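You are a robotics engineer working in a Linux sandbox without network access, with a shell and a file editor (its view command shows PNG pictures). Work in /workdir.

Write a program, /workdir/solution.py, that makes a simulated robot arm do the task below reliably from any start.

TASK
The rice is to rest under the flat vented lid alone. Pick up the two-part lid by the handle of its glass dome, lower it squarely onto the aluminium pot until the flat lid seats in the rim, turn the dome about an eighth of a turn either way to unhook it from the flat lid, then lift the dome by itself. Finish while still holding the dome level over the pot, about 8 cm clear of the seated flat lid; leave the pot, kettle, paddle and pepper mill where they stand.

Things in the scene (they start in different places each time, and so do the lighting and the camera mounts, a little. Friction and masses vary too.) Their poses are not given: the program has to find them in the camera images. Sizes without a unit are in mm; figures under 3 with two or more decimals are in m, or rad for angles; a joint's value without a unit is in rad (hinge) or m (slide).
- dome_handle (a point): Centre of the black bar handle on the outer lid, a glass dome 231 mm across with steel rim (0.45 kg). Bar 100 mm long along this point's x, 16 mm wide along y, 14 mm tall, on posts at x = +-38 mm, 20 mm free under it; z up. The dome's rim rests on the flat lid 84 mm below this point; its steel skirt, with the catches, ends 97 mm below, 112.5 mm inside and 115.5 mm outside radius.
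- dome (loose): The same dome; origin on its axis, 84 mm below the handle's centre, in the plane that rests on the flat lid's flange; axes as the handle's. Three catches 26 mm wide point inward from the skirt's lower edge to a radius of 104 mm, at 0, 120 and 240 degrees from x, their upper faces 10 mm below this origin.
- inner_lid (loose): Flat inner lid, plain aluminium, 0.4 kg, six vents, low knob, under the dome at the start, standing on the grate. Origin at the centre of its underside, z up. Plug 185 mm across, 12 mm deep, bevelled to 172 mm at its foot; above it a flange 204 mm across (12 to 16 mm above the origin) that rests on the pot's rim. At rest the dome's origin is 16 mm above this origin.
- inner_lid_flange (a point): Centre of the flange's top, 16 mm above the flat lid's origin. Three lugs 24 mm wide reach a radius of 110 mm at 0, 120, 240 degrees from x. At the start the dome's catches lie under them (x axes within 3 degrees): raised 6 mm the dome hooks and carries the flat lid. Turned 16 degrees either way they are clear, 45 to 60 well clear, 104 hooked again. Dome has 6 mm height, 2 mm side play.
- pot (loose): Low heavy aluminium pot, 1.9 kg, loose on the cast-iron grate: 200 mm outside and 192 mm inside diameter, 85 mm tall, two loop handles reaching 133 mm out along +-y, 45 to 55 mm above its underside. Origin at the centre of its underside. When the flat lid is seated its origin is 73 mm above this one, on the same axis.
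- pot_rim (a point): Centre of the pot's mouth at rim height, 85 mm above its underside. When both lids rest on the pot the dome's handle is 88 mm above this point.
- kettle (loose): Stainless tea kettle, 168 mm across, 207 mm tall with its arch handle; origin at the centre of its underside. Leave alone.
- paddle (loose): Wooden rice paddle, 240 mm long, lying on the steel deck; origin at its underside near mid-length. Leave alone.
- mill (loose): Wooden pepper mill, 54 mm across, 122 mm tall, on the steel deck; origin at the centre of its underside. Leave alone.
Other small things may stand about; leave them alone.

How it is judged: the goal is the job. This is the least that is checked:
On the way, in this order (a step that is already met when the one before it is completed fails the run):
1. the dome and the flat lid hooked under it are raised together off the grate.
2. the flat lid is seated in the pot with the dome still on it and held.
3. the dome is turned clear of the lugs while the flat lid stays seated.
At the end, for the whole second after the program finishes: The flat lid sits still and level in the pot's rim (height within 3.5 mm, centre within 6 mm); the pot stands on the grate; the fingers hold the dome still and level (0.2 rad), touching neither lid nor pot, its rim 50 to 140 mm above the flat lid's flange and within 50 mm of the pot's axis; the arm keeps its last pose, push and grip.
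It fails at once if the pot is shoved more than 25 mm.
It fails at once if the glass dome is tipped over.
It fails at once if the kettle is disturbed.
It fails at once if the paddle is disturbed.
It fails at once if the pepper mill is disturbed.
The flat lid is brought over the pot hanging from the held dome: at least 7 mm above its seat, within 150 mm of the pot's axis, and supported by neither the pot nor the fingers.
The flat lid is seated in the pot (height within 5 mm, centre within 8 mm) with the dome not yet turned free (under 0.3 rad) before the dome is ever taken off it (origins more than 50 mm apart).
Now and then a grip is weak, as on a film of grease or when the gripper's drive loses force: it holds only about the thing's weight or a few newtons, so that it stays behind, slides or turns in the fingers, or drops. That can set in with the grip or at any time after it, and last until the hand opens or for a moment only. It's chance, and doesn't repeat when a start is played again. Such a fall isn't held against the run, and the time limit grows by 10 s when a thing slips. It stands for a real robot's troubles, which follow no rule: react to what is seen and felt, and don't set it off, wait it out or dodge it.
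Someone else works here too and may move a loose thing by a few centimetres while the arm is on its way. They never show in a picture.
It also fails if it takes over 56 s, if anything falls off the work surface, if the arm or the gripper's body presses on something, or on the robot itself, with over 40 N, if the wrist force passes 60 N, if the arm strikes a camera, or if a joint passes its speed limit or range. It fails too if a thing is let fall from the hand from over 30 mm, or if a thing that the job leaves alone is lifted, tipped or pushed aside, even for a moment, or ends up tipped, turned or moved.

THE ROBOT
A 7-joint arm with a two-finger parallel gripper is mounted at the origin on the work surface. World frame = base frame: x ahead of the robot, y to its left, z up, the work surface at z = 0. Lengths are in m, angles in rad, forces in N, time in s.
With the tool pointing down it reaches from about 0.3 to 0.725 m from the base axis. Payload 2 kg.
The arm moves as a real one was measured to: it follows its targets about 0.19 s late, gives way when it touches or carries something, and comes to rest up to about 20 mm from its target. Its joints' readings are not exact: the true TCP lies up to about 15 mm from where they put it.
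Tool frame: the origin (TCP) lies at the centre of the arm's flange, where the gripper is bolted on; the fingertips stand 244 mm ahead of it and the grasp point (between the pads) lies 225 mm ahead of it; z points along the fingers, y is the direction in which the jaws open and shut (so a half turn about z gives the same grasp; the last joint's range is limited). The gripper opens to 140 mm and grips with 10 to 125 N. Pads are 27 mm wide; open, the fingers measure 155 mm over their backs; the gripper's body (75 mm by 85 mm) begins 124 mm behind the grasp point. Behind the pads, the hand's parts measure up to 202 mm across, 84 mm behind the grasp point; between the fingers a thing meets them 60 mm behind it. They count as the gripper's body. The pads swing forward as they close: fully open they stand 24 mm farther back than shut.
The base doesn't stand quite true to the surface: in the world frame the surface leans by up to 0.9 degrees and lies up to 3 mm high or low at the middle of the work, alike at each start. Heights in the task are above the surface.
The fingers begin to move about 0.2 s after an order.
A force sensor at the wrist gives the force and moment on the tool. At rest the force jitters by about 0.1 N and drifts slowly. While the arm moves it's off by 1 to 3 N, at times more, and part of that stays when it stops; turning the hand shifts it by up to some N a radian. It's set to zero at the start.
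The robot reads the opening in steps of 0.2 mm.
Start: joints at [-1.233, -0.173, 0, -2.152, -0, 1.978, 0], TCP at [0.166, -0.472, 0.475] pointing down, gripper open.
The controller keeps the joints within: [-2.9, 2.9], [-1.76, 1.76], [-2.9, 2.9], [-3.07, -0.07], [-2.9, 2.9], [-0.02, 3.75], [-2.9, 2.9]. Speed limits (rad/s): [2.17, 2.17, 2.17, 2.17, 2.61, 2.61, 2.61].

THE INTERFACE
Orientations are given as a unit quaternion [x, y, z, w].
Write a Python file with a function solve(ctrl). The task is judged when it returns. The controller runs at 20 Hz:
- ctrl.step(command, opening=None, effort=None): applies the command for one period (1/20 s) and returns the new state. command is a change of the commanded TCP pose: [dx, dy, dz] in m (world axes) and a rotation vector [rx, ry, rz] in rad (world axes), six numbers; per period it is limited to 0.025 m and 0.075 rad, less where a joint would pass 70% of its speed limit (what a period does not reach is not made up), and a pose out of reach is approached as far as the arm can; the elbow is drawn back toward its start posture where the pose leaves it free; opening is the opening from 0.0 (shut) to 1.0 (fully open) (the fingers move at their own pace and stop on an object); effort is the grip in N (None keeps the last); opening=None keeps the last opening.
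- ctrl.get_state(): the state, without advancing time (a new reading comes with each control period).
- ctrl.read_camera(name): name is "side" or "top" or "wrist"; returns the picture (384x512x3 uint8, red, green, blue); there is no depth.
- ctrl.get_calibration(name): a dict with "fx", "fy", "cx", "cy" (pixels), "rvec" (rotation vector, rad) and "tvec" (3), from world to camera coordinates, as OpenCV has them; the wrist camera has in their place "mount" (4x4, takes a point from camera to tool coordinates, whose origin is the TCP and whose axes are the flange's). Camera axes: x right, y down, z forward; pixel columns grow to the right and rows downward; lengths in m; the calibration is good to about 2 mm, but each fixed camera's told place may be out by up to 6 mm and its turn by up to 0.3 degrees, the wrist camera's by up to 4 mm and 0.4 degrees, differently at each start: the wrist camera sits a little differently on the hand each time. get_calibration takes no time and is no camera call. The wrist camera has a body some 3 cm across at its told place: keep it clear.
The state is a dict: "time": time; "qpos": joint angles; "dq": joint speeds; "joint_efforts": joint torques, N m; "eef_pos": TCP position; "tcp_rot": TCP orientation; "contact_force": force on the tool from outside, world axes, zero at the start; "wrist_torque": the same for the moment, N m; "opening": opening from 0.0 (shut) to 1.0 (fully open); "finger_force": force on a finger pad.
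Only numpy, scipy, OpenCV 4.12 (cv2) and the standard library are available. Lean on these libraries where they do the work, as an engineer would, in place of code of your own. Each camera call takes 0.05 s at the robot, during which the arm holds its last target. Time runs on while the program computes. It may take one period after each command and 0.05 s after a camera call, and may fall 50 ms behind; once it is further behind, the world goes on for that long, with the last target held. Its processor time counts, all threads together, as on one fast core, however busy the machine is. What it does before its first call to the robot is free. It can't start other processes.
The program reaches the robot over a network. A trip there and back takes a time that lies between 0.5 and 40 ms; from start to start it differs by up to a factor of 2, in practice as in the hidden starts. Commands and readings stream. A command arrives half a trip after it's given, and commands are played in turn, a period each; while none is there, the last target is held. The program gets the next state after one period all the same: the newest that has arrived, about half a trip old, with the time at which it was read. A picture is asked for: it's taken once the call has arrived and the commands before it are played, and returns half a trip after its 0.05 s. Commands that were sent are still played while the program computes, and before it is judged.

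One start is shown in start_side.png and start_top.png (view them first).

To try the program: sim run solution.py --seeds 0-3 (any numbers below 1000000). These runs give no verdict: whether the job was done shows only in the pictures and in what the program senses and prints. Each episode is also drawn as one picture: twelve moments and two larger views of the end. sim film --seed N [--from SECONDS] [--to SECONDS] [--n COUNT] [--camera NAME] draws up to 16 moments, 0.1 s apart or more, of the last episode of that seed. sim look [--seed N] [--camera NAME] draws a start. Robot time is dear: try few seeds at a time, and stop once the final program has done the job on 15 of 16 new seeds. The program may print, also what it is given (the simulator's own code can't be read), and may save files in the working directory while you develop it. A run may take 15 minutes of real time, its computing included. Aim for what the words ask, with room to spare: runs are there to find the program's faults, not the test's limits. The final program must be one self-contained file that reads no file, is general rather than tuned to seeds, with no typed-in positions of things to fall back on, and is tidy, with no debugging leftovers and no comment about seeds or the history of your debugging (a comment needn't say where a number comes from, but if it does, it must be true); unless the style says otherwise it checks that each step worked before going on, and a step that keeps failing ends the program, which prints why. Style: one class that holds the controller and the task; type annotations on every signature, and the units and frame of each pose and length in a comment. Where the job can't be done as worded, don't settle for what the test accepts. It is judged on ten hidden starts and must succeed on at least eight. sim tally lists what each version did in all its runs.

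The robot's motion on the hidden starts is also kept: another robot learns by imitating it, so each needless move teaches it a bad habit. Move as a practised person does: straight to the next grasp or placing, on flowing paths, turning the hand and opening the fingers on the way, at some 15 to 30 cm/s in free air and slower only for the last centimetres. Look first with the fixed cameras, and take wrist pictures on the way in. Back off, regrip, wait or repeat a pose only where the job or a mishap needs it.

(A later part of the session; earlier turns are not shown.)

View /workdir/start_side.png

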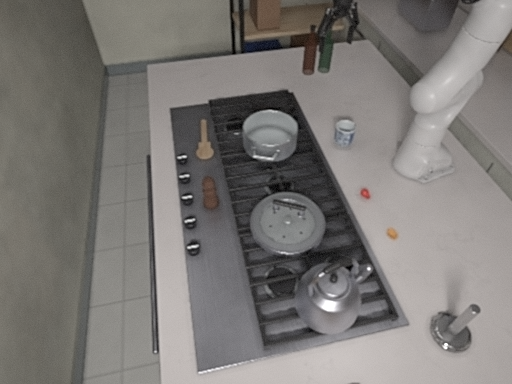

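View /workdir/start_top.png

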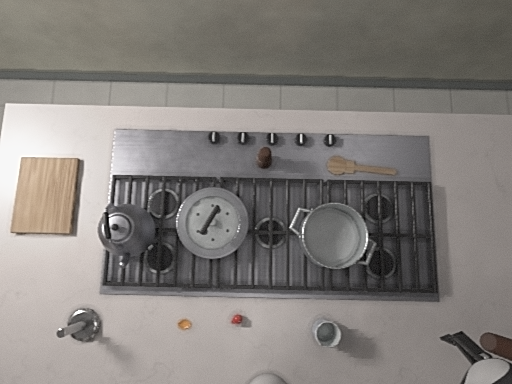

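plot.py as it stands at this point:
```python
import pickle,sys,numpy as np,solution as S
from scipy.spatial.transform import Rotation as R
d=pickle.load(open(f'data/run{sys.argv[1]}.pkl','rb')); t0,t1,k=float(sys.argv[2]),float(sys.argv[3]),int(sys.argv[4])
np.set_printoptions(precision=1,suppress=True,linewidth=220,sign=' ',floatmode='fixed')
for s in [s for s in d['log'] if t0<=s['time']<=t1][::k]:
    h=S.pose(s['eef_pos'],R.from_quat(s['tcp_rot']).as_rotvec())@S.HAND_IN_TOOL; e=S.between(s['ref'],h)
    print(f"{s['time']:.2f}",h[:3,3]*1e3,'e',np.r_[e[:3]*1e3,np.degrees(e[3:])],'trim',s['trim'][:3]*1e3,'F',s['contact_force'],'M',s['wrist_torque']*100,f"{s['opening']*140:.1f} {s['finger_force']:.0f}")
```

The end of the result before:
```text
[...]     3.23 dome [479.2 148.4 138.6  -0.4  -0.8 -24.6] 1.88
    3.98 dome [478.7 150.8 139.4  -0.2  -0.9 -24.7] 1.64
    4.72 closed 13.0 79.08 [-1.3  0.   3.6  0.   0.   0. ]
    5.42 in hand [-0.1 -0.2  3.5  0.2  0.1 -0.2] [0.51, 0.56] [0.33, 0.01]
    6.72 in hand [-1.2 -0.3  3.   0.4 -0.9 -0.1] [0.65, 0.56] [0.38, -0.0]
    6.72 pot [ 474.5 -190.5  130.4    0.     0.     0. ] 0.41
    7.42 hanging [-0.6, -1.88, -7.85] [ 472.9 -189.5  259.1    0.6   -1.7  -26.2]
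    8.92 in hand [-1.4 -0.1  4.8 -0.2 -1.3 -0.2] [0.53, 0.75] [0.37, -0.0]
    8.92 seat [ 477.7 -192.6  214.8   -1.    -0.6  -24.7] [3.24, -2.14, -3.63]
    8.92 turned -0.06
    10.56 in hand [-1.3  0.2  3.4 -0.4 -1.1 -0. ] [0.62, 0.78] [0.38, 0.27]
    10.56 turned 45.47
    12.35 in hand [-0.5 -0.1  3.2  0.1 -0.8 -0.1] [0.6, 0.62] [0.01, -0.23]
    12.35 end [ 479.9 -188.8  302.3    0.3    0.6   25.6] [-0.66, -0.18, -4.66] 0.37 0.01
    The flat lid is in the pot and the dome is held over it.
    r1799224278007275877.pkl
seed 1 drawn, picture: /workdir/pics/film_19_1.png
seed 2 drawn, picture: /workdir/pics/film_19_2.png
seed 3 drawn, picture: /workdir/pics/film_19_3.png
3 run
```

```bash
cd /workdir; python3 plot.py 1 7.0 13.2 2; echo; python3 plot.py 2 5.8 12.4 2; echo; python3 plot.py 3 4.5 10.6 2
```

```text
7.11 [508.8 -68.6 249.5] e [11.6 32.4  1.6 -0.6 -0.6 -1.5] trim [-2.5 -2.8  6.0] F [ 0.2  1.7 -8.4] M [-33.5  -3.2   4.5] 13.2 78
7.21 [505.5 -89.5 249.3] e [ 8.9 39.5  0.8 -0.4 -0.8 -1.7] trim [-2.9 -3.1  5.9] F [-0.1  0.4 -9.2] M [-37.4   0.9   2.3] 13.2 78
7.31 [ 502.5 -105.1  249.2] e [ 3.9 50.5 -1.0 -0.3 -1.2 -1.5] trim [-3.1 -3.0  5.9] F [ 0.6  2.8 -8.5] M [ 13.2 -11.1   2.9] 13.2 78
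7.41 [ 498.6 -123.7  249.2] e [-2.6 52.2 -2.5 -0.2 -1.7 -1.3] trim [-3.2 -3.0  5.9] F [-0.1  2.9 -9.0] M [ 18.9   8.6   4.3] 13.2 78
7.51 [ 495.7 -146.7  250.6] e [-6.6 39.8  0.2 -0.1 -2.0 -1.3] trim [-3.2 -3.2  5.8] F [-0.1  1.2 -8.6] M [-14.9   8.0   3.9] 13.2 78
7.61 [ 495.1 -169.7  252.6] e [-7.1 19.7  7.2 -0.2 -2.0 -1.3] trim [-2.9 -3.9  5.8] F [-0.1  0.3 -9.0] M [-49.4   8.9   3.8] 13.2 78
7.71 [ 496.4 -186.5  252.6] e [-5.8  3.2 13.5 -0.4 -2.0 -1.4] trim [-1.9 -4.6  5.6] F [ 1.0 -0.8 -7.6] M [-72.3 -11.3   3.2] 13.2 78
7.81 [ 497.5 -193.8  249.1] e [-4.7 -4.1 15.0 -0.5 -1.6 -1.3] trim [-1.1 -4.4  5.2] F [ 0.8  0.3 -7.7] M [-52.4 -14.6   4.7] 13.2 78
7.91 [ 497.7 -194.3  242.9] e [-4.5 -4.7 11.0 -0.4 -0.9 -1.1] trim [-0.2 -3.6  4.5] F [ 0.8  1.1 -8.5] M [-23.9 -18.4   3.4] 13.2 78
8.01 [ 497.4 -192.6  236.3] e [-4.8 -2.9  4.6 -0.3 -0.2 -0.8] trim [ 0.8 -2.6  3.7] F [ 0.6  1.9 -9.0] M [-13.8 -17.6   3.6] 13.2 78
8.11 [ 497.9 -190.5  231.6] e [-4.3 -0.9 -0.2 -0.3  0.3 -0.5] trim [ 1.9 -2.0  3.3] F [ 0.7  2.0 -9.4] M [-10.1 -21.2   3.0] 13.2 78
8.21 [ 499.3 -189.1  229.4] e [-2.9  0.5 -2.4 -0.3  0.5 -0.2] trim [ 2.9 -1.9  3.6] F [ 0.8  2.4 -9.6] M [ -7.0 -28.3   3.7] 13.2 78
8.31 [ 500.9 -188.7  229.2] e [-1.3  1.0 -1.2 -0.3  0.5 -0.0] trim [ 3.5 -2.1  4.2] F [ 0.5  2.1 -8.9] M [ -7.4 -31.2   3.6] 13.2 78
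8.41 [ 502.2 -189.1  229.9] e [ 0.0  0.5  2.4 -0.4  0.4  0.1] trim [ 3.7 -2.3  4.7] F [ 0.9  2.0 -8.7] M [ -9.5 -33.5   3.2] 13.2 78
8.51 [ 502.5 -189.9  230.4] e [ 0.3 -0.3  5.7 -0.4  0.4  0.2] trim [ 3.6 -2.4  5.1] F [ 0.8  1.8 -8.4] M [-11.9 -35.5   4.0] 13.2 78
8.61 [ 502.1 -190.8  229.9] e [-0.1 -1.2  8.1 -0.4  0.4  0.2] trim [ 3.6 -2.3  4.9] F [ 0.7  2.1 -8.7] M [-14.3 -31.7   2.8] 13.2 78
8.71 [ 501.5 -191.7  228.6] e [-0.7 -2.0  9.6 -0.4  0.6  0.2] trim [ 3.7 -2.0  4.3] F [ 0.7  1.6 -8.7] M [-16.6 -31.3   2.9] 13.2 78
8.81 [ 501.0 -192.0  226.5] e [-1.2 -2.3 10.5 -0.3  0.7  0.2] trim [ 3.8 -1.5  3.4] F [ 0.6  2.0 -8.7] M [-13.8 -24.5   4.6] 13.2 78
8.91 [ 501.5 -192.0  224.1] e [-0.7 -2.4 10.8 -0.2  0.8  0.1] trim [ 4.1 -1.0  2.4] F [ 0.1  1.7 -8.9] M [-14.2 -25.7   3.4] 13.2 78
9.01 [ 502.9 -192.0  221.2] e [ 0.7 -2.4 10.8 -0.1  0.7  0.1] trim [ 4.2 -0.5  1.3] F [ 0.8  1.7 -9.1] M [-16.6 -31.6   2.9] 13.2 78
9.11 [ 504.3 -191.9  217.5] e [ 2.1 -2.2 10.0 -0.1  0.6  0.1] trim [ 3.9 -0.0  0.3] F [ 0.9  1.2 -8.6] M [-16.9 -33.9   1.9] 13.2 78
9.21 [ 504.8 -191.5  213.5] e [ 2.6 -1.9  8.8 -0.0  0.5  0.1] trim [ 3.4  0.5 -0.6] F [ 0.7  2.0 -7.1] M [-21.9 -32.1   1.6] 13.2 78
9.31 [ 505.4 -191.3  210.7] e [ 3.2 -1.7  8.9 -0.1  0.2  0.1] trim [ 3.4  0.5 -0.6] F [ 0.6  2.6 -6.8] M [-17.6 -23.7   3.4] 13.2 79
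9.41 [ 505.7 -191.0  208.2] e [ 3.5 -1.4  9.3 -0.1  0.1  0.1] trim [ 3.4  0.5 -0.6] F [-0.3  2.6 -4.4] M [-6.2 -0.1  2.4] 13.2 79
9.60 [ 506.4 -190.8  207.4] e [ 4.2 -1.2  9.9 -0.1 -0.1  0.1] trim [ 3.4  0.5 -0.6] F [-0.7  3.0  1.2] M [ 1.8 22.6 -2.0] 13.2 79
9.70 [ 506.8 -190.9  207.2] e [ 4.4 -1.1  9.5 -0.1 -0.1  1.3] trim [ 3.4  0.5 -0.6] F [-0.7  2.9  1.5] M [-2.2 22.5 -0.6] 13.2 79
9.80 [ 506.8 -190.9  207.1] e [ 4.2 -0.8  8.7 -0.0 -0.1  4.3] trim [ 3.4  0.5 -0.6] F [-1.1  3.0  2.5] M [-2.4 26.1 -0.4] 13.2 80
9.90 [ 506.8 -190.8  207.0] e [ 3.8 -0.5  7.8  0.1 -0.2  8.3] trim [ 3.4  0.5 -0.6] F [-0.8  3.1  1.7] M [-5.2 10.4 18.1] 13.2 80
10.00 [ 507.5 -191.9  207.0] e [ 4.0 -1.2  6.9  0.1 -0.3 11.0] trim [ 3.4  0.5 -0.6] F [ 0.7  2.5  0.4] M [-28.8 -13.7  23.3] 13.2 79
10.10 [ 507.8 -192.8  206.9] e [ 3.9 -1.7  5.9  0.1 -0.4 12.1] trim [ 3.4  0.5 -0.6] F [ 1.2  2.0 -0.4] M [-34.8 -22.3  17.3] 13.2 79
10.20 [ 507.8 -193.7  206.9] e [ 3.4 -2.2  5.0  0.0 -0.4 12.5] trim [ 3.4  0.5 -0.6] F [ 0.4  2.4  0.6] M [-15.5   6.2  21.5] 13.2 79
10.30 [ 507.6 -194.2  206.9] e [ 2.8 -2.3  4.1 -0.0 -0.3 12.8] trim [ 3.4  0.5 -0.6] F [-1.6  2.2  1.9] M [-12.2  89.6  38.7] 13.2 80
10.40 [ 507.3 -194.9  206.9] e [ 2.1 -2.6  3.2 -0.0 -0.2 13.0] trim [ 3.4  0.5 -0.6] F [-2.2  2.3  1.7] M [-11.4  96.0  35.0] 13.2 80
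10.50 [ 507.1 -195.4  206.9] e [ 1.4 -2.7  2.3 -0.1 -0.1 13.1] trim [ 3.4  0.5 -0.6] F [-2.0  2.6  1.9] M [-3.8 90.7 30.5] 13.2 80
10.60 [ 506.8 -196.1  206.9] e [ 0.7 -3.1  1.4 -0.1 -0.0 13.2] trim [ 3.4  0.5 -0.6] F [-1.4  1.5  0.7] M [-30.2  84.3  37.1] 13.2 80
10.70 [ 506.4 -197.1  206.9] e [-0.1 -3.7  0.5 -0.1  0.1 13.1] trim [ 3.4  0.5 -0.6] F [-3.1  1.6  2.1] M [-14.4 109.6  35.9] 13.2 80
10.80 [ 506.2 -197.7  206.9] e [-0.7 -4.0 -0.2 -0.2  0.1 12.5] trim [ 3.4  0.5 -0.6] F [-3.7  2.3  1.9] M [   0.2  122.7   35.6] 13.2 80
10.90 [ 506.1 -198.0  207.0] e [-1.0 -4.1 -0.5 -0.2  0.2 10.3] trim [ 3.4  0.5 -0.6] F [-3.5  1.2  1.6] M [-31.6 133.4  38.0] 13.2 80
11.00 [ 506.0 -198.4  207.0] e [-1.2 -4.5 -0.6 -0.2  0.2  7.1] trim [ 3.4  0.5 -0.6] F [-2.6  0.9  0.7] M [-12.4  94.6  29.3] 13.2 79
11.10 [ 505.9 -198.6  207.0] e [-1.3 -4.7 -0.6 -0.2  0.2  4.8] trim [ 3.4  0.5 -0.6] F [-3.4  1.2  1.1] M [-17.1 115.7  30.1] 13.2 79
11.28 [ 505.8 -198.8  207.1] e [-1.3 -4.9 -0.5 -0.3  0.2  2.9] trim [ 3.4  0.5 -0.6] F [-3.5  1.0  1.1] M [ -6.7 126.0  31.4] 13.2 79
11.38 [ 505.8 -198.9  207.1] e [-1.3 -4.9 -0.5 -0.3  0.2  0.6] trim [ 3.4  0.5 -0.6] F [-3.5  1.0  1.1] M [ -7.5 129.9  31.6] 13.2 79
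11.48 [ 505.8 -198.8  207.1] e [-1.1 -4.7 -0.5 -0.3  0.1 -3.2] trim [ 3.4  0.5 -0.6] F [-3.8  0.2  1.0] M [-35.6 137.3  28.1] 13.2 79
11.58 [ 505.9 -198.7  207.1] e [-0.8 -4.6 -0.4 -0.3  0.1 -7.1] trim [ 3.4  0.5 -0.6] F [-4.2  0.7  1.3] M [-24.8 152.3 -20.0] 13.2 79
11.68 [ 506.0 -198.4  207.1] e [-0.5 -4.2 -0.4 -0.2 -0.0 -9.2] trim [ 3.4  0.5 -0.6] F [-2.3 -0.5 -1.3] M [-46.7  71.0  -7.6] 13.2 79
11.78 [ 506.3 -197.5  207.1] e [ 0.0 -3.3 -0.3 -0.2 -0.1 -9.9] trim [ 3.4  0.5 -0.6] F [ 0.3  0.1 -2.8] M [-41.9  -0.8  -3.4] 13.2 79
11.88 [ 506.8 -196.4  207.1] e [  0.7  -2.1  -0.3  -0.1  -0.2 -10.1] trim [ 3.4  0.5 -0.6] F [-1.2  0.7 -1.4] M [-49.4  47.8  -4.8] 13.2 79
11.98 [ 506.8 -196.2  207.1] e [  1.0  -1.8  -0.2  -0.0  -0.3 -10.3] trim [ 3.4  0.5 -0.6] F [ 0.1 -0.3 -2.2] M [-46.5  12.9  -2.5] 13.2 79
12.08 [ 506.9 -196.0  207.1] e [  1.2  -1.4  -0.2   0.0  -0.4 -10.3] trim [ 3.4  0.5 -0.6] F [ 0.1  0.5 -2.3] M [-46.8  15.4  -3.2] 13.2 79
12.18 [ 507.1 -195.5  207.1] e [  1.6  -0.9  -0.2   0.1  -0.5 -10.4] trim [ 3.4  0.5 -0.6] F [ 0.3  0.7 -1.8] M [-45.7  -0.2  -2.9] 13.2 79
12.28 [ 507.3 -195.0  207.1] e [  2.0  -0.3  -0.1   0.2  -0.6 -10.4] trim [ 3.4  0.5 -0.6] F [ 0.2  0.8 -1.5] M [-48.7   1.3  -2.5] 13.2 79
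12.38 [ 507.5 -194.5  207.1] e [  2.4   0.2  -0.1   0.3  -0.6 -10.4] trim [ 3.4  0.5 -0.6] F [-0.1  0.8 -1.5] M [-54.3  20.4  -3.7] 13.2 79
12.48 [ 507.5 -194.4  207.1] e [  2.6   0.4  -0.0   0.4  -0.7 -10.5] trim [ 3.4  0.5 -0.6] F [-0.6  1.3 -0.6] M [-56.0  18.3  -3.1] 13.2 79
12.58 [ 507.7 -194.0  207.1] e [  3.0   0.9   0.0   0.6  -0.7 -10.5] trim [ 3.4  0.5 -0.6] F [-0.4  3.4  0.9] M [  7.3  29.9 -16.6] 13.2 79
12.68 [ 508.2 -192.8  207.2] e [  3.7   2.2   0.1   0.7  -0.8 -10.5] trim [ 3.4  0.5 -0.6] F [-0.9  2.0  0.3] M [-38.2  44.5  -8.6] 13.2 79
12.78 [ 508.2 -192.6  207.2] e [ 3.9  2.5  0.1  0.8 -0.8 -9.1] trim [ 3.4  0.5 -0.6] F [-2.6  2.5  1.5] M [-23.2  87.7 -12.4] 13.2 80
12.88 [ 508.3 -192.4  207.3] e [ 4.0  2.6  0.2  0.9 -0.8 -6.4] trim [ 3.4  0.5 -0.6] F [-2.3  4.3  2.3] M [ 43.8  97.6 -24.4] 13.2 80
12.98 [ 508.8 -191.4  207.5] e [ 4.5  3.7  0.4  0.9 -0.8 -3.5] trim [ 3.4  0.5 -0.6] F [-2.6  3.1  1.6] M [  2.4 121.8 -15.1] 13.2 80
13.17 [ 508.6 -191.1  207.5] e [ 4.3  4.0  0.3  1.0 -0.8 -1.4] trim [ 3.4  0.5 -0.6] F [-3.5  4.0  2.4] M [ 11.2 133.3 -21.0] 13.2 80

5.90 [ 515.7   53.5  250.0] e [ 13.5 -34.7   2.0  -0.7  -0.4   0.7] trim [-3.1  0.4  5.0] F [ 0.1  1.0 -8.3] M [21.8 -9.0 -2.2] 13.2 79
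6.00 [ 511.9   74.9  250.1] e [ 10.4 -36.7   2.2  -0.7  -0.7   0.9] trim [-3.6  0.9  4.9] F [-0.4  1.5 -8.6] M [ 32.7   0.2   1.8] 13.2 79
6.10 [ 509.2   90.3  250.0] e [  6.1 -38.4   2.1  -0.9  -1.3   0.7] trim [-3.9  0.8  4.8] F [ 0.2 -0.2 -8.9] M [-13.6 -19.3  -0.2] 13.2 79
6.20 [ 506.0  106.1  249.8] e [  1.4 -34.0   2.1  -1.1  -1.7   0.6] trim [-4.1  0.8  4.7] F [ 0.8  0.2 -8.6] M [ -4.8 -15.1  -0.6] 13.2 79
6.30 [ 502.3  121.9  249.5] e [ -2.4 -25.2   4.0  -1.2  -1.7   0.5] trim [-4.4  1.3  4.6] F [ 0.4  0.3 -8.7] M [13.5 -1.4  0.2] 13.2 79
6.40 [ 499.9  135.1  249.2] e [ -4.5 -14.7   8.7  -1.1  -1.5   0.5] trim [-4.1  2.1  4.4] F [-0.9  1.0 -8.2] M [20.0  1.5 -0.3] 13.2 79
6.50 [ 499.3  144.3  247.7] e [-5.0 -5.8 13.6 -1.0 -1.3  0.5] trim [-3.3  2.8  4.1] F [-0.2  0.7 -7.9] M [ 21.2 -19.1  -0.5] 13.2 79
6.60 [ 498.3  149.0  243.9] e [-6.0 -1.1 14.8 -0.9 -0.9  0.4] trim [-2.4  3.2  3.7] F [-0.4  0.7 -8.0] M [ 17.5 -21.9  -1.3] 13.2 79
6.70 [ 497.1  150.0  238.3] e [-7.3 -0.1 11.3 -0.8 -0.2  0.3] trim [-1.3  3.3  3.1] F [ 0.5  0.8 -8.7] M [ 10.5 -25.3  -0.0] 13.2 79
6.80 [ 496.3  149.0  232.6] e [-8.1 -1.1  5.8 -0.7  0.5  0.2] trim [ 0.4  3.3  2.2] F [ 0.8  0.4 -8.9] M [ -5.9 -28.7   0.6] 13.2 79
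6.90 [ 496.3  147.5  228.2] e [-8.0 -2.5  1.3 -0.6  1.0 -0.0] trim [ 2.3  3.7  1.5] F [-0.2  0.1 -8.7] M [-11.8 -29.8  -0.6] 13.2 79
7.00 [ 497.7  146.8  225.7] e [-6.6 -3.3 -1.1 -0.5  1.1 -0.2] trim [ 4.2  4.3  1.3] F [ 0.1 -0.1 -8.7] M [-14.0 -34.1   0.7] 13.2 79
7.10 [ 499.8  146.9  225.0] e [-4.5 -3.1 -1.9 -0.3  1.0 -0.2] trim [ 5.6  5.1  1.7] F [-0.3 -0.1 -8.5] M [-13.8 -37.6  -0.6] 13.2 79
7.20 [ 502.0  147.7  225.2] e [-2.3 -2.4 -1.6 -0.2  0.7 -0.2] trim [ 6.6  5.8  2.1] F [-0.3  0.0 -8.3] M [-13.8 -37.9  -0.7] 13.2 79
7.30 [ 503.8  148.9  226.1] e [-0.5 -1.2 -0.3 -0.1  0.4 -0.2] trim [ 6.8  6.1  2.3] F [ 0.6 -0.8 -8.5] M [-56.9 -62.6   4.4] 12.3 87
7.40 [ 504.9  149.9  226.3] e [ 0.5 -0.2  2.2  0.0  0.2 -0.1] trim [ 6.8  6.1  2.3] F [-0.0  0.5 -8.3] M [ -7.7 -35.7  -1.4] 12.3 87
7.50 [ 505.1  150.6  226.2] e [ 0.8  0.6  5.0  0.1  0.2 -0.0] trim [ 6.8  6.1  2.3] F [-0.3  0.4 -8.3] M [ -8.7 -25.8   0.7] 12.3 87
7.60 [ 505.5  151.2  225.5] e [ 1.2  1.1  7.2  0.1  0.2 -0.0] trim [ 6.8  6.1  2.3] F [-0.3  0.2 -8.0] M [-13.6 -25.8  -1.2] 12.3 87
7.70 [ 506.3  151.6  224.0] e [ 2.0  1.6  8.5  0.2  0.2  0.0] trim [ 6.8  6.1  2.3] F [-0.1  0.3 -8.6] M [-14.4 -28.1   0.7] 12.3 87
7.80 [ 507.2  152.1  221.9] e [ 2.9  2.0  9.3  0.3  0.2  0.0] trim [ 6.8  6.1  2.3] F [-0.3  0.2 -8.2] M [-16.6 -27.8   0.5] 12.3 87
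7.90 [ 507.6  152.1  219.6] e [ 3.3  2.1  9.8  0.3  0.3 -0.0] trim [ 6.8  6.1  2.3] F [-0.9 -0.6 -8.4] M [-35.0 -13.3   2.4] 12.3 87
8.00 [ 508.3  152.2  218.3] e [ 3.9  2.1 11.4  0.4  0.4 -0.0] trim [ 6.8  6.1  2.3] F [-0.3 -0.6 -3.9] M [-43.9  19.2   4.2] 12.3 88
8.10 [ 508.2  152.2  218.3] e [ 3.9  2.2 14.3  0.4  0.4 -0.0] trim [ 6.8  6.1  2.3] F [-0.8 -0.9 -3.3] M [-57.5  25.2   4.5] 12.5 88
8.20 [ 508.4  152.3  217.8] e [ 4.1  2.2 16.6  0.4  0.3 -0.0] trim [ 6.8  6.1  2.3] F [-0.2 -0.5 -0.9] M [-51.8  30.7   4.2] 12.5 88
8.38 [ 508.8  152.4  216.4] e [ 4.4  2.4 16.5  0.5  0.2 -0.0] trim [ 6.8  6.1  2.3] F [-0.0 -0.6  3.1] M [-58.7  62.1   6.3] 12.5 89
8.48 [ 506.5  151.9  212.4] e [ 2.0  1.7  9.9  0.4  0.5 -0.1] trim [ 6.8  6.1  2.3] F [-4.2 -2.4  6.6] M [-98.9 111.1  21.4] 12.5 89
8.58 [ 506.8  151.8  212.7] e [ 1.6  1.3  3.4  0.4  0.5 -0.1] trim [ 6.8  6.1  2.3] F [-2.9 -1.6  1.1] M [-73.4  61.6  15.7] 12.5 88
8.68 [ 506.9  151.8  213.0] e [ 0.9  0.8 -7.2  0.3  0.5 -0.1] trim [ 6.8  6.1  2.3] F [-2.0 -1.7 -1.4] M [-86.5  37.5  12.1] 12.5 88
8.78 [ 507.8  151.8  214.0] e [  0.8   0.3 -18.7   0.3   0.5  -0.1] trim [ 6.8  6.1  2.3] F [-3.1 -2.1 -5.2] M [-85.6 112.3  12.4] 12.5 88
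8.97 [ 509.0  152.3  220.7] e [  1.6   0.6 -17.7   0.3   0.6  -0.1] trim [ 6.7  6.1  3.1] F [-1.3 -1.8 -9.1] M [-104.4   29.5    8.2] 12.3 87
9.07 [ 512.5  153.4  227.0] e [  5.7   2.1 -10.2   0.4   0.1  -0.1] trim [ 6.2  5.9  6.2] F [-0.5 -0.8 -7.7] M [-42.6  -8.7   2.1] 12.3 87
9.17 [ 516.3  155.3  232.1] e [10.7  4.6 -2.7  0.5 -0.6  0.0] trim [ 4.7  5.4  8.5] F [ 0.8 -0.6 -8.4] M [-24.5 -50.5  -1.3] 12.3 87
9.27 [ 518.2  156.6  235.1] e [13.5  6.4  2.1  0.6 -1.0  0.1] trim [ 2.6  4.5  9.7] F [ 0.9  0.3 -8.2] M [-12.8 -40.5  -2.0] 12.3 87
9.37 [ 517.9  156.8  236.0] e [13.5  6.8  3.6  0.6 -1.0  0.1] trim [-0.1  3.2 10.0] F [ 0.1  0.4 -8.5] M [-16.2 -22.2   0.0] 12.3 87
9.47 [ 516.7  156.3  236.1] e [12.3  6.3  3.7  0.5 -0.8  0.1] trim [-3.0  1.8  9.5] F [ 0.2  0.2 -8.5] M [-16.9 -21.6   0.5] 12.3 87
9.57 [ 515.0  155.4  236.1] e [10.6  5.4  3.7  0.5 -0.5  0.0] trim [-5.8  0.3  8.7] F [ 0.1 -0.0 -8.3] M [-19.3 -21.6  -0.8] 12.3 87
9.67 [ 513.2  154.5  236.3] e [ 8.8  4.4  3.9  0.4 -0.3 -0.0] trim [-8.2 -0.9  7.8] F [ 0.3  0.5 -8.1] M [-18.6 -23.4   0.8] 12.3 87
9.77 [ 511.4  153.6  236.2] e [ 7.0  3.6  3.9  0.4 -0.1 -0.0] trim [-10.2  -1.9   6.9] F [ 0.4  0.2 -8.3] M [-18.4 -27.0  -1.6] 12.3 87
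9.87 [ 509.4  152.7  235.7] e [ 5.0  2.7  3.4  0.3  0.0 -0.1] trim [-11.8  -2.7   6.0] F [ 0.1  0.3 -8.5] M [-19.0 -27.3   0.6] 12.3 87
9.97 [ 507.1  151.9  234.9] e [ 2.7  1.9  2.6  0.2  0.2 -0.1] trim [-12.8  -3.3   5.2] F [ 0.0 -0.2 -8.3] M [-17.3 -27.5   0.2] 12.3 87
10.07 [ 504.8  151.2  234.1] e [ 0.4  1.2  2.0  0.2  0.3 -0.1] trim [-13.3  -3.7   4.7] F [ 0.0 -0.0 -8.3] M [-18.7 -27.9  -0.3] 12.3 87
10.17 [ 502.8  150.7  233.3] e [-1.6  0.7  3.7  0.2  0.4 -0.1] trim [-13.3  -4.0   4.3] F [ 0.2  0.1 -8.5] M [-17.1 -28.4   1.5] 12.3 87
10.27 [ 501.1  150.3  232.5] e [-3.3  0.3  5.8  0.1  0.5 -0.1] trim [-12.8  -4.1   4.1] F [ 0.3 -0.1 -8.4] M [-15.4 -32.1   0.5] 12.3 87
10.37 [ 499.3  149.8  231.1] e [-5.1 -0.2  7.2  0.1  0.7 -0.1] trim [-12.0  -4.1   4.0] F [ 0.1 -0.1 -8.1] M [-15.3 -33.4  -0.1] 12.3 87
10.47 [ 497.4  149.3  228.9] e [-7.1 -0.7  7.8  0.0  1.0 -0.1] trim [-10.8  -4.1   3.6] F [-0.1  0.2 -8.6] M [-11.8 -37.1   0.8] 12.3 87
10.57 [ 495.7  148.8  226.6] e [-8.7 -1.2  8.4 -0.0  1.2 -0.1] trim [-9.2 -3.9  3.2] F [-0.1 -0.1 -7.1] M [-22.4 -15.4   2.8] 12.3 87
10.67 [ 495.9  148.9  225.1] e [-8.6 -1.1  9.8 -0.0  1.1 -0.1] trim [-7.3 -3.6  2.5] F [ 0.2  0.3 -6.5] M [-21.5  -9.3   2.7] 12.3 87
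10.77 [ 496.6  149.0  223.5] e [-7.8 -1.0 11.1  0.0  0.9 -0.1] trim [-6.4 -3.5  2.1] F [-0.6  0.1 -4.8] M [-2.3 10.9 -1.4] 12.3 87
10.87 [ 498.7  149.2  222.2] e [-5.8 -0.8 12.6  0.1  0.5 -0.1] trim [-6.4 -3.5  2.1] F [ 0.6  0.1 -5.9] M [ -9.9 -31.3  -1.5] 12.3 87
10.97 [ 499.4  149.3  218.4] e [-5.0 -0.8 11.7  0.2  0.1 -0.1] trim [-6.4 -3.5  2.1] F [ 0.4  0.8 -6.8] M [ -3.5 -44.8  -0.5] 12.3 87
11.07 [ 498.1  148.9  214.3] e [-6.4 -1.1 10.5  0.1  0.2 -0.1] trim [-6.4 -3.5  2.1] F [-0.3  0.2 -4.4] M [  4.6 -11.5  -1.1] 12.3 88
11.17 [ 497.9  149.2  212.7] e [-6.6 -0.9 11.7  0.1  0.1 -0.1] trim [-6.4 -3.5  2.1] F [-0.7  0.6 -1.8] M [-10.9  -7.9  -2.5] 12.3 88
11.27 [ 498.6  149.3  212.4] e [-5.7 -0.7 12.3  0.1 -0.0 -0.1] trim [-6.4 -3.5  2.1] F [-0.4  0.3 -0.5] M [-20.1 -10.6  -2.0] 12.5 88
11.37 [ 499.1  149.6  211.7] e [-3.1 -0.2  7.3  0.1 -0.2 -0.1] trim [-6.4 -3.5  2.1] F [-1.0  0.4  2.6] M [-23.9  -0.8  -4.5] 12.5 88
11.47 [ 499.1  149.6  211.5] e [-0.1  0.2  1.0 -0.0 -0.2 -0.1] trim [-6.4 -3.5  2.1] F [ 0.5 -0.1  2.0] M [-33.6 -41.9  -1.5] 14.8 32
11.57 [ 498.1  149.1  210.3] e [-0.1 -0.2 -2.2 -0.1 -0.1 -0.1] trim [-6.4 -3.5  2.1] F [-0.1  0.0 -0.3] M [-4.7 -8.4 -0.8] 39.0 0
11.67 [ 497.7  148.7  209.9] e [-0.5 -0.6 -2.6 -0.1 -0.1 -0.1] trim [-6.4 -3.5  2.1] F [ 0.1  0.1 -0.3] M [-5.3 -6.8 -0.3] 58.6 0
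11.93 [ 497.6  148.7  210.8] e [-0.5 -0.9 -1.6  0.0  0.1 -0.1] trim [-6.3 -3.4  2.5] F [ 0.4  0.3  0.2] M [-5.0 -7.1  0.2] 58.8 0
12.03 [ 497.4  148.8  210.8] e [-0.1 -1.7 -1.1  0.4  0.8 -0.0] trim [-6.1 -3.2  2.9] F [ 0.6 -0.0  0.2] M [-5.9 -8.9  0.4] 58.8 0
12.13 [ 496.7  149.2  210.7] e [-0.1 -2.4 -0.5  0.8  1.7  0.0] trim [-6.0 -3.1  3.3] F [ 0.7  0.2 -0.5] M [ -4.9 -11.6  -0.5] 44.7 0
12.23 [ 495.4  149.6  210.6] e [-1.1 -2.6 -0.3  0.7  1.9  0.0] trim [-5.7 -3.0  3.6] F [ 0.1 -0.5  0.8] M [ 12.3 -17.5  -0.5] 19.8 2

4.53 [ 480.6  153.9  136.3] e [ 1.9  3.2 -3.1  0.3  0.5  0.1] trim [ 3.4 -0.7 -2.1] F [-0.7 -0.2  0.0] M [-0.9 -1.3 -1.2] 57.9 0
4.62 [ 480.6  153.7  135.6] e [ 1.9  3.0 -3.8  0.2  0.4  0.1] trim [ 2.9 -1.4 -1.3] F [-0.8  0.1 -0.1] M [-0.8 -1.3 -0.6] 34.4 0
4.72 [ 481.2  152.9  135.9] e [ 2.5  2.1 -3.6  0.1  0.3  0.1] trim [ 2.7 -1.8 -0.8] F [ 1.6 -0.3 -2.0] M [-18.9 -67.5   3.0] 13.0 79
4.83 [ 481.2  152.8  135.8] e [ 2.5  2.1 -4.6  0.1  0.2  0.0] trim [ 2.7 -1.8 -0.8] F [-0.3  0.3 -0.0] M [ 3.5 -0.7  0.5] 13.0 79
4.92 [ 481.2  152.8  135.9] e [ 2.5  2.1 -8.9  0.2  0.2  0.0] trim [ 2.7 -1.8 -0.8] F [-0.4  0.3 -3.3] M [-0.5  3.2 -0.4] 13.0 79
5.03 [ 481.4  152.8  136.2] e [  2.5   2.2 -18.1   0.1   0.1   0.0] trim [ 2.7 -1.8 -0.8] F [-0.6  0.1 -5.4] M [-0.1  2.1 -0.2] 13.0 79
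5.12 [ 482.3  152.6  138.3] e [  3.2   2.0 -30.4   0.1  -0.3  -0.0] trim [ 2.7 -1.8 -0.8] F [-1.4 -0.6 -6.1] M [-23.6  50.1   0.8] 13.0 79
5.22 [ 483.7  151.8  143.7] e [  4.5   1.2 -42.7  -0.0  -0.8  -0.1] trim [ 2.7 -1.8 -0.8] F [ -1.2  -0.3 -10.0] M [17.3 30.0 -1.4] 13.0 79
5.33 [ 483.7  150.4  152.4] e [  4.3  -0.0 -52.5  -0.3  -1.1  -0.2] trim [ 2.7 -1.8 -0.8] F [ -0.3  -0.8 -10.8] M [-13.6   0.8  -0.5] 13.0 78
5.52 [ 485.4  147.8  182.3] e [  5.8  -1.4 -40.3  -0.9  -1.3  -0.5] trim [ 2.3 -1.6  1.0] F [-0.5 -0.0 -8.3] M [-2.0  9.7 -1.4] 13.0 79
5.62 [ 487.3  147.3  196.7] e [  7.6   3.2 -40.3  -1.0  -1.8  -0.5] trim [ 1.8 -1.4  2.5] F [ 0.2  0.1 -9.5] M [11.7 -9.0  0.3] 13.0 79
5.72 [ 486.9  145.9  210.4] e [  7.4  13.0 -36.1  -1.2  -1.8  -0.7] trim [ 1.4 -1.2  3.0] F [-0.6  1.2 -8.9] M [ 18.8  10.4   1.8] 13.0 79
5.82 [ 486.6  142.3  224.8] e [  7.5  27.5 -26.1  -1.3  -1.6  -1.2] trim [ 1.0 -1.1  3.7] F [-0.2  1.1 -8.9] M [33.1 11.4 -1.1] 13.0 79
5.92 [ 487.1  134.1  237.5] e [  8.6  42.8 -14.4  -1.3  -1.6  -1.4] trim [ 0.7 -1.0  4.1] F [-1.5  2.3 -8.4] M [ 49.0   6.8   0.4] 13.0 79
6.02 [ 487.8  119.3  246.0] e [ 9.9 54.7 -5.8 -1.2 -1.6 -1.5] trim [ 0.5 -1.1  4.3] F [-0.9  1.5 -9.1] M [ 37.7   2.1   0.2] 13.0 79
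6.12 [ 488.3   99.1  251.0] e [11.1 61.7 -0.9 -0.9 -1.3 -1.5] trim [ 0.3 -1.2  4.4] F [-0.5  0.8 -8.2] M [24.4 10.2 -0.9] 13.0 79
6.22 [ 489.6   75.0  253.3] e [13.0 64.7  1.4 -0.5 -1.1 -1.5] trim [ 0.1 -1.3  4.4] F [-1.3  0.9 -8.4] M [16.9 -1.0  0.1] 13.0 79
6.32 [ 490.4   48.2  253.4] e [14.4 65.0  1.5 -0.1 -1.0 -1.6] trim [-0.1 -1.5  4.4] F [-0.6  0.8 -9.3] M [ 0.9 -8.7  0.3] 13.0 79
6.42 [ 489.9   20.1  252.6] e [14.6 64.0  0.7  0.2 -0.8 -1.7] trim [-0.3 -1.7  4.3] F [ 0.1  0.4 -9.5] M [-2.8  0.1  1.0] 13.0 79
6.52 [488.5  -8.6 251.9] e [13.9 62.5 -0.0  0.2 -0.7 -1.7] trim [-0.6 -1.9  4.3] F [-1.1 -0.2 -9.7] M [-11.6  -2.2   0.2] 13.0 79
6.62 [486.8 -36.8 251.7] e [12.8 61.4 -0.2  0.2 -0.7 -1.7] trim [-0.8 -2.1  4.3] F [ 0.2  0.4 -8.8] M [-11.9 -10.3   1.4] 13.0 79
6.82 [480.0 -89.0 251.3] e [ 6.3 36.5 -1.2  0.1 -0.8 -1.8] trim [-1.2 -2.4  4.4] F [-0.9 -3.6 -9.0] M [-82.5  11.4   0.4] 13.0 79
6.92 [ 476.8 -104.4  251.2] e [ 2.6 46.8 -3.4 -0.0 -1.1 -1.8] trim [-1.4 -2.6  4.4] F [-0.0 -0.2 -9.1] M [-13.6   2.5  -0.6] 13.0 79
7.02 [ 474.1 -118.4  251.4] e [-1.1 53.5 -5.6 -0.0 -1.5 -1.6] trim [-1.5 -2.6  4.4] F [-0.5  1.3 -9.3] M [ 27.9  14.6   0.8] 13.0 79
7.12 [ 472.8 -137.6  253.3] e [-2.9 46.9 -4.1  0.0 -1.9 -1.4] trim [-1.5 -2.9  4.4] F [  0.0   1.2 -10.1] M [ 6.9  6.7  0.2] 13.0 79
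7.22 [ 472.6 -159.7  256.1] e [-3.2 30.0  2.2  0.0 -2.0 -1.4] trim [-1.3 -3.8  4.5] F [-0.6 -1.0 -9.4] M [-29.3   9.6  -0.3] 13.0 79
7.32 [ 473.3 -178.6  257.8] e [-2.4 12.2  9.8 -0.1 -2.0 -1.5] trim [-1.0 -5.3  4.6] F [-1.0 -2.1 -8.2] M [-55.7   7.3  -1.2] 13.0 79
7.42 [ 474.2 -189.8  256.2] e [-1.5  0.9 14.3 -0.2 -1.8 -1.4] trim [-0.6 -6.0  4.5] F [-0.6 -1.9 -8.4] M [-57.3  -2.5  -0.4] 13.0 79
7.52 [ 474.2 -193.3  251.4] e [-1.5 -2.5 14.4 -0.1 -1.3 -1.3] trim [-0.4 -5.8  4.1] F [ 0.0 -1.0 -9.1] M [-34.5  -5.6  -0.4] 13.0 79
7.62 [ 473.4 -192.8  245.0] e [-2.3 -2.1 11.7  0.0 -0.5 -1.0] trim [-0.1 -5.4  3.4] F [-0.7 -0.1 -9.2] M [-13.1  -3.5   0.4] 13.0 79
7.72 [ 472.7 -191.8  239.0] e [-3.0 -1.0  8.6  0.1  0.1 -0.8] trim [ 0.4 -5.0  2.9] F [-0.7 -0.5 -9.3] M [-15.4 -11.2   0.0] 13.0 79
7.82 [ 472.3 -190.5  234.3] e [-3.4  0.3  6.7  0.2  0.7 -0.5] trim [ 1.0 -4.9  2.5] F [-0.5 -0.4 -9.1] M [-12.8 -19.8  -1.3] 13.0 79
7.92 [ 472.1 -189.5  231.0] e [-3.5  1.3  6.3  0.3  1.0 -0.3] trim [ 1.8 -5.0  2.4] F [-0.7 -0.1 -9.2] M [ -9.4 -18.0  -1.1] 13.0 79
8.02 [ 473.0 -189.4  228.8] e [-2.7  1.4  7.0  0.2  1.1 -0.1] trim [ 2.5 -5.3  2.2] F [-0.8  0.0 -8.8] M [ -9.7 -21.5   0.2] 13.0 79
8.12 [ 474.6 -190.2  227.1] e [-1.1  0.6  8.2  0.1  1.0 -0.0] trim [ 3.0 -5.5  1.9] F [-0.6 -0.4 -8.8] M [-11.6 -23.2   1.1] 13.0 79
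8.22 [ 476.5 -191.4  225.5] e [ 0.8 -0.7  9.4 -0.0  0.8  0.0] trim [ 3.1 -5.6  1.3] F [-0.7 -0.2 -9.1] M [-12.3 -24.6  -0.5] 13.0 79
8.32 [ 478.0 -192.7  223.2] e [ 2.3 -1.9 10.0 -0.1  0.6  0.1] trim [ 2.9 -5.4  0.5] F [-0.4 -0.6 -8.6] M [-14.3 -26.6  -0.2] 13.0 79
8.42 [ 478.6 -193.5  220.0] e [ 2.9 -2.7  9.6 -0.2  0.4  0.1] trim [ 2.3 -4.9 -0.4] F [-0.4 -0.5 -8.8] M [ -8.6 -23.9   0.4] 13.0 79
8.52 [ 478.5 -193.4  216.5] e [ 2.9 -2.7  9.0 -0.3  0.3  0.1] trim [ 1.7 -4.3 -1.2] F [-0.5  0.3 -8.1] M [ -7.7 -23.9  -3.3] 13.0 79
8.62 [ 478.8 -193.4  213.8] e [ 3.1 -2.6  9.1 -0.4  0.1  0.1] trim [ 1.1 -3.8 -1.9] F [-0.8  0.8 -5.8] M [14.1 -8.5 -1.9] 13.0 79
8.72 [ 479.1 -193.7  212.3] e [ 3.4 -2.9 10.5 -0.4 -0.0  0.1] trim [ 1.1 -3.8 -1.9] F [-0.8  0.9 -4.9] M [29.2 -7.1 -2.3] 13.0 79
8.82 [ 478.8 -193.4  210.2] e [ 3.2 -2.6 11.3 -0.5 -0.0  0.2] trim [ 1.1 -3.8 -1.9] F [-2.5  2.4 -0.3] M [69.6 32.5 -4.3] 13.0 80
9.02 [ 479.2 -192.9  209.6] e [ 3.5 -2.1 10.6 -0.5 -0.1 -0.3] trim [ 1.1 -3.8 -1.9] F [-3.0  1.8  2.5] M [36.0 52.6 -6.3] 13.0 80
9.12 [ 479.1 -192.9  209.6] e [ 3.3 -2.1 10.1 -0.5 -0.2 -2.3] trim [ 1.1 -3.8 -1.9] F [-2.9  1.9  3.2] M [ 41.4  52.7 -10.1] 13.0 80
9.22 [ 479.3 -192.8  209.5] e [ 3.2 -1.9  9.2 -0.5 -0.3 -5.7] trim [ 1.1 -3.8 -1.9] F [-2.5  2.5  3.2] M [ 59.2  23.9 -29.0] 13.0 80
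9.32 [ 480.1 -192.2  209.4] e [ 3.7 -1.2  8.2 -0.4 -0.4 -8.6] trim [ 1.1 -3.8 -1.9] F [-2.2  1.9  2.9] M [ 49.4  20.3 -30.6] 13.0 80
9.42 [ 480.3 -191.6  209.4] e [ 3.7 -0.5  7.2 -0.3 -0.5 -9.9] trim [ 1.1 -3.8 -1.9] F [-2.9  2.3  3.4] M [ 52.5  36.0 -28.8] 13.0 80
9.52 [ 480.5 -191.2  209.4] e [  3.6   0.0   6.3  -0.2  -0.5 -10.5] trim [ 1.1 -3.8 -1.9] F [-2.4  1.5  3.2] M [ 32.5  37.6 -23.3] 13.0 80
9.62 [ 480.6 -191.1  209.4] e [  3.4   0.2   5.3  -0.1  -0.6 -10.7] trim [ 1.1 -3.8 -1.9] F [-1.8  1.0  1.8] M [ 12.6   6.8 -15.3] 13.0 80
9.72 [ 480.9 -190.6  209.5] e [  3.4   0.8   4.5   0.1  -0.6 -10.8] trim [ 1.1 -3.8 -1.9] F [-2.8  2.6  3.4] M [ 78.1  54.1 -31.7] 13.0 80
9.82 [ 481.3 -189.6  209.5] e [  3.5   1.9   3.5   0.2  -0.6 -10.9] trim [ 1.1 -3.8 -1.9] F [-3.0  2.5  2.9] M [ 47.2  67.9 -26.6] 13.0 80
9.92 [ 481.5 -189.3  209.6] e [  3.3   2.3   2.7   0.3  -0.6 -11.0] trim [ 1.1 -3.8 -1.9] F [-3.6  1.9  2.6] M [ 30.5  75.5 -21.8] 13.0 80
10.02 [ 481.5 -189.3  209.7] e [  3.1   2.4   1.8   0.5  -0.6 -11.0] trim [ 1.1 -3.8 -1.9] F [-4.2  3.5  3.2] M [ 73.2  95.0 -35.4] 13.0 80
10.12 [ 481.8 -188.5  210.0] e [  3.1   3.3   1.1   0.6  -0.6 -10.9] trim [ 1.1 -3.8 -1.9] F [-5.6  2.2  2.5] M [ 35.7 141.6 -30.2] 13.0 80
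10.22 [ 481.9 -188.0  210.1] e [ 3.0  3.9  0.6  0.7 -0.6 -9.6] trim [ 1.1 -3.8 -1.9] F [-5.2  2.0  2.0] M [ 47.7 135.1 -25.1] 13.0 80
10.32 [ 481.8 -188.1  210.1] e [ 2.8  3.8  0.4  0.8 -0.5 -6.6] trim [ 1.1 -3.8 -1.9] F [-4.7  1.5  1.5] M [ 36.9 106.3 -18.8] 13.0 80
10.42 [ 481.8 -188.0  210.3] e [ 2.8  3.9  0.5  0.8 -0.5 -3.7] trim [ 1.1 -3.8 -1.9] F [-5.8  2.5  1.6] M [ 66.5 137.0 -30.1] 13.0 80
```

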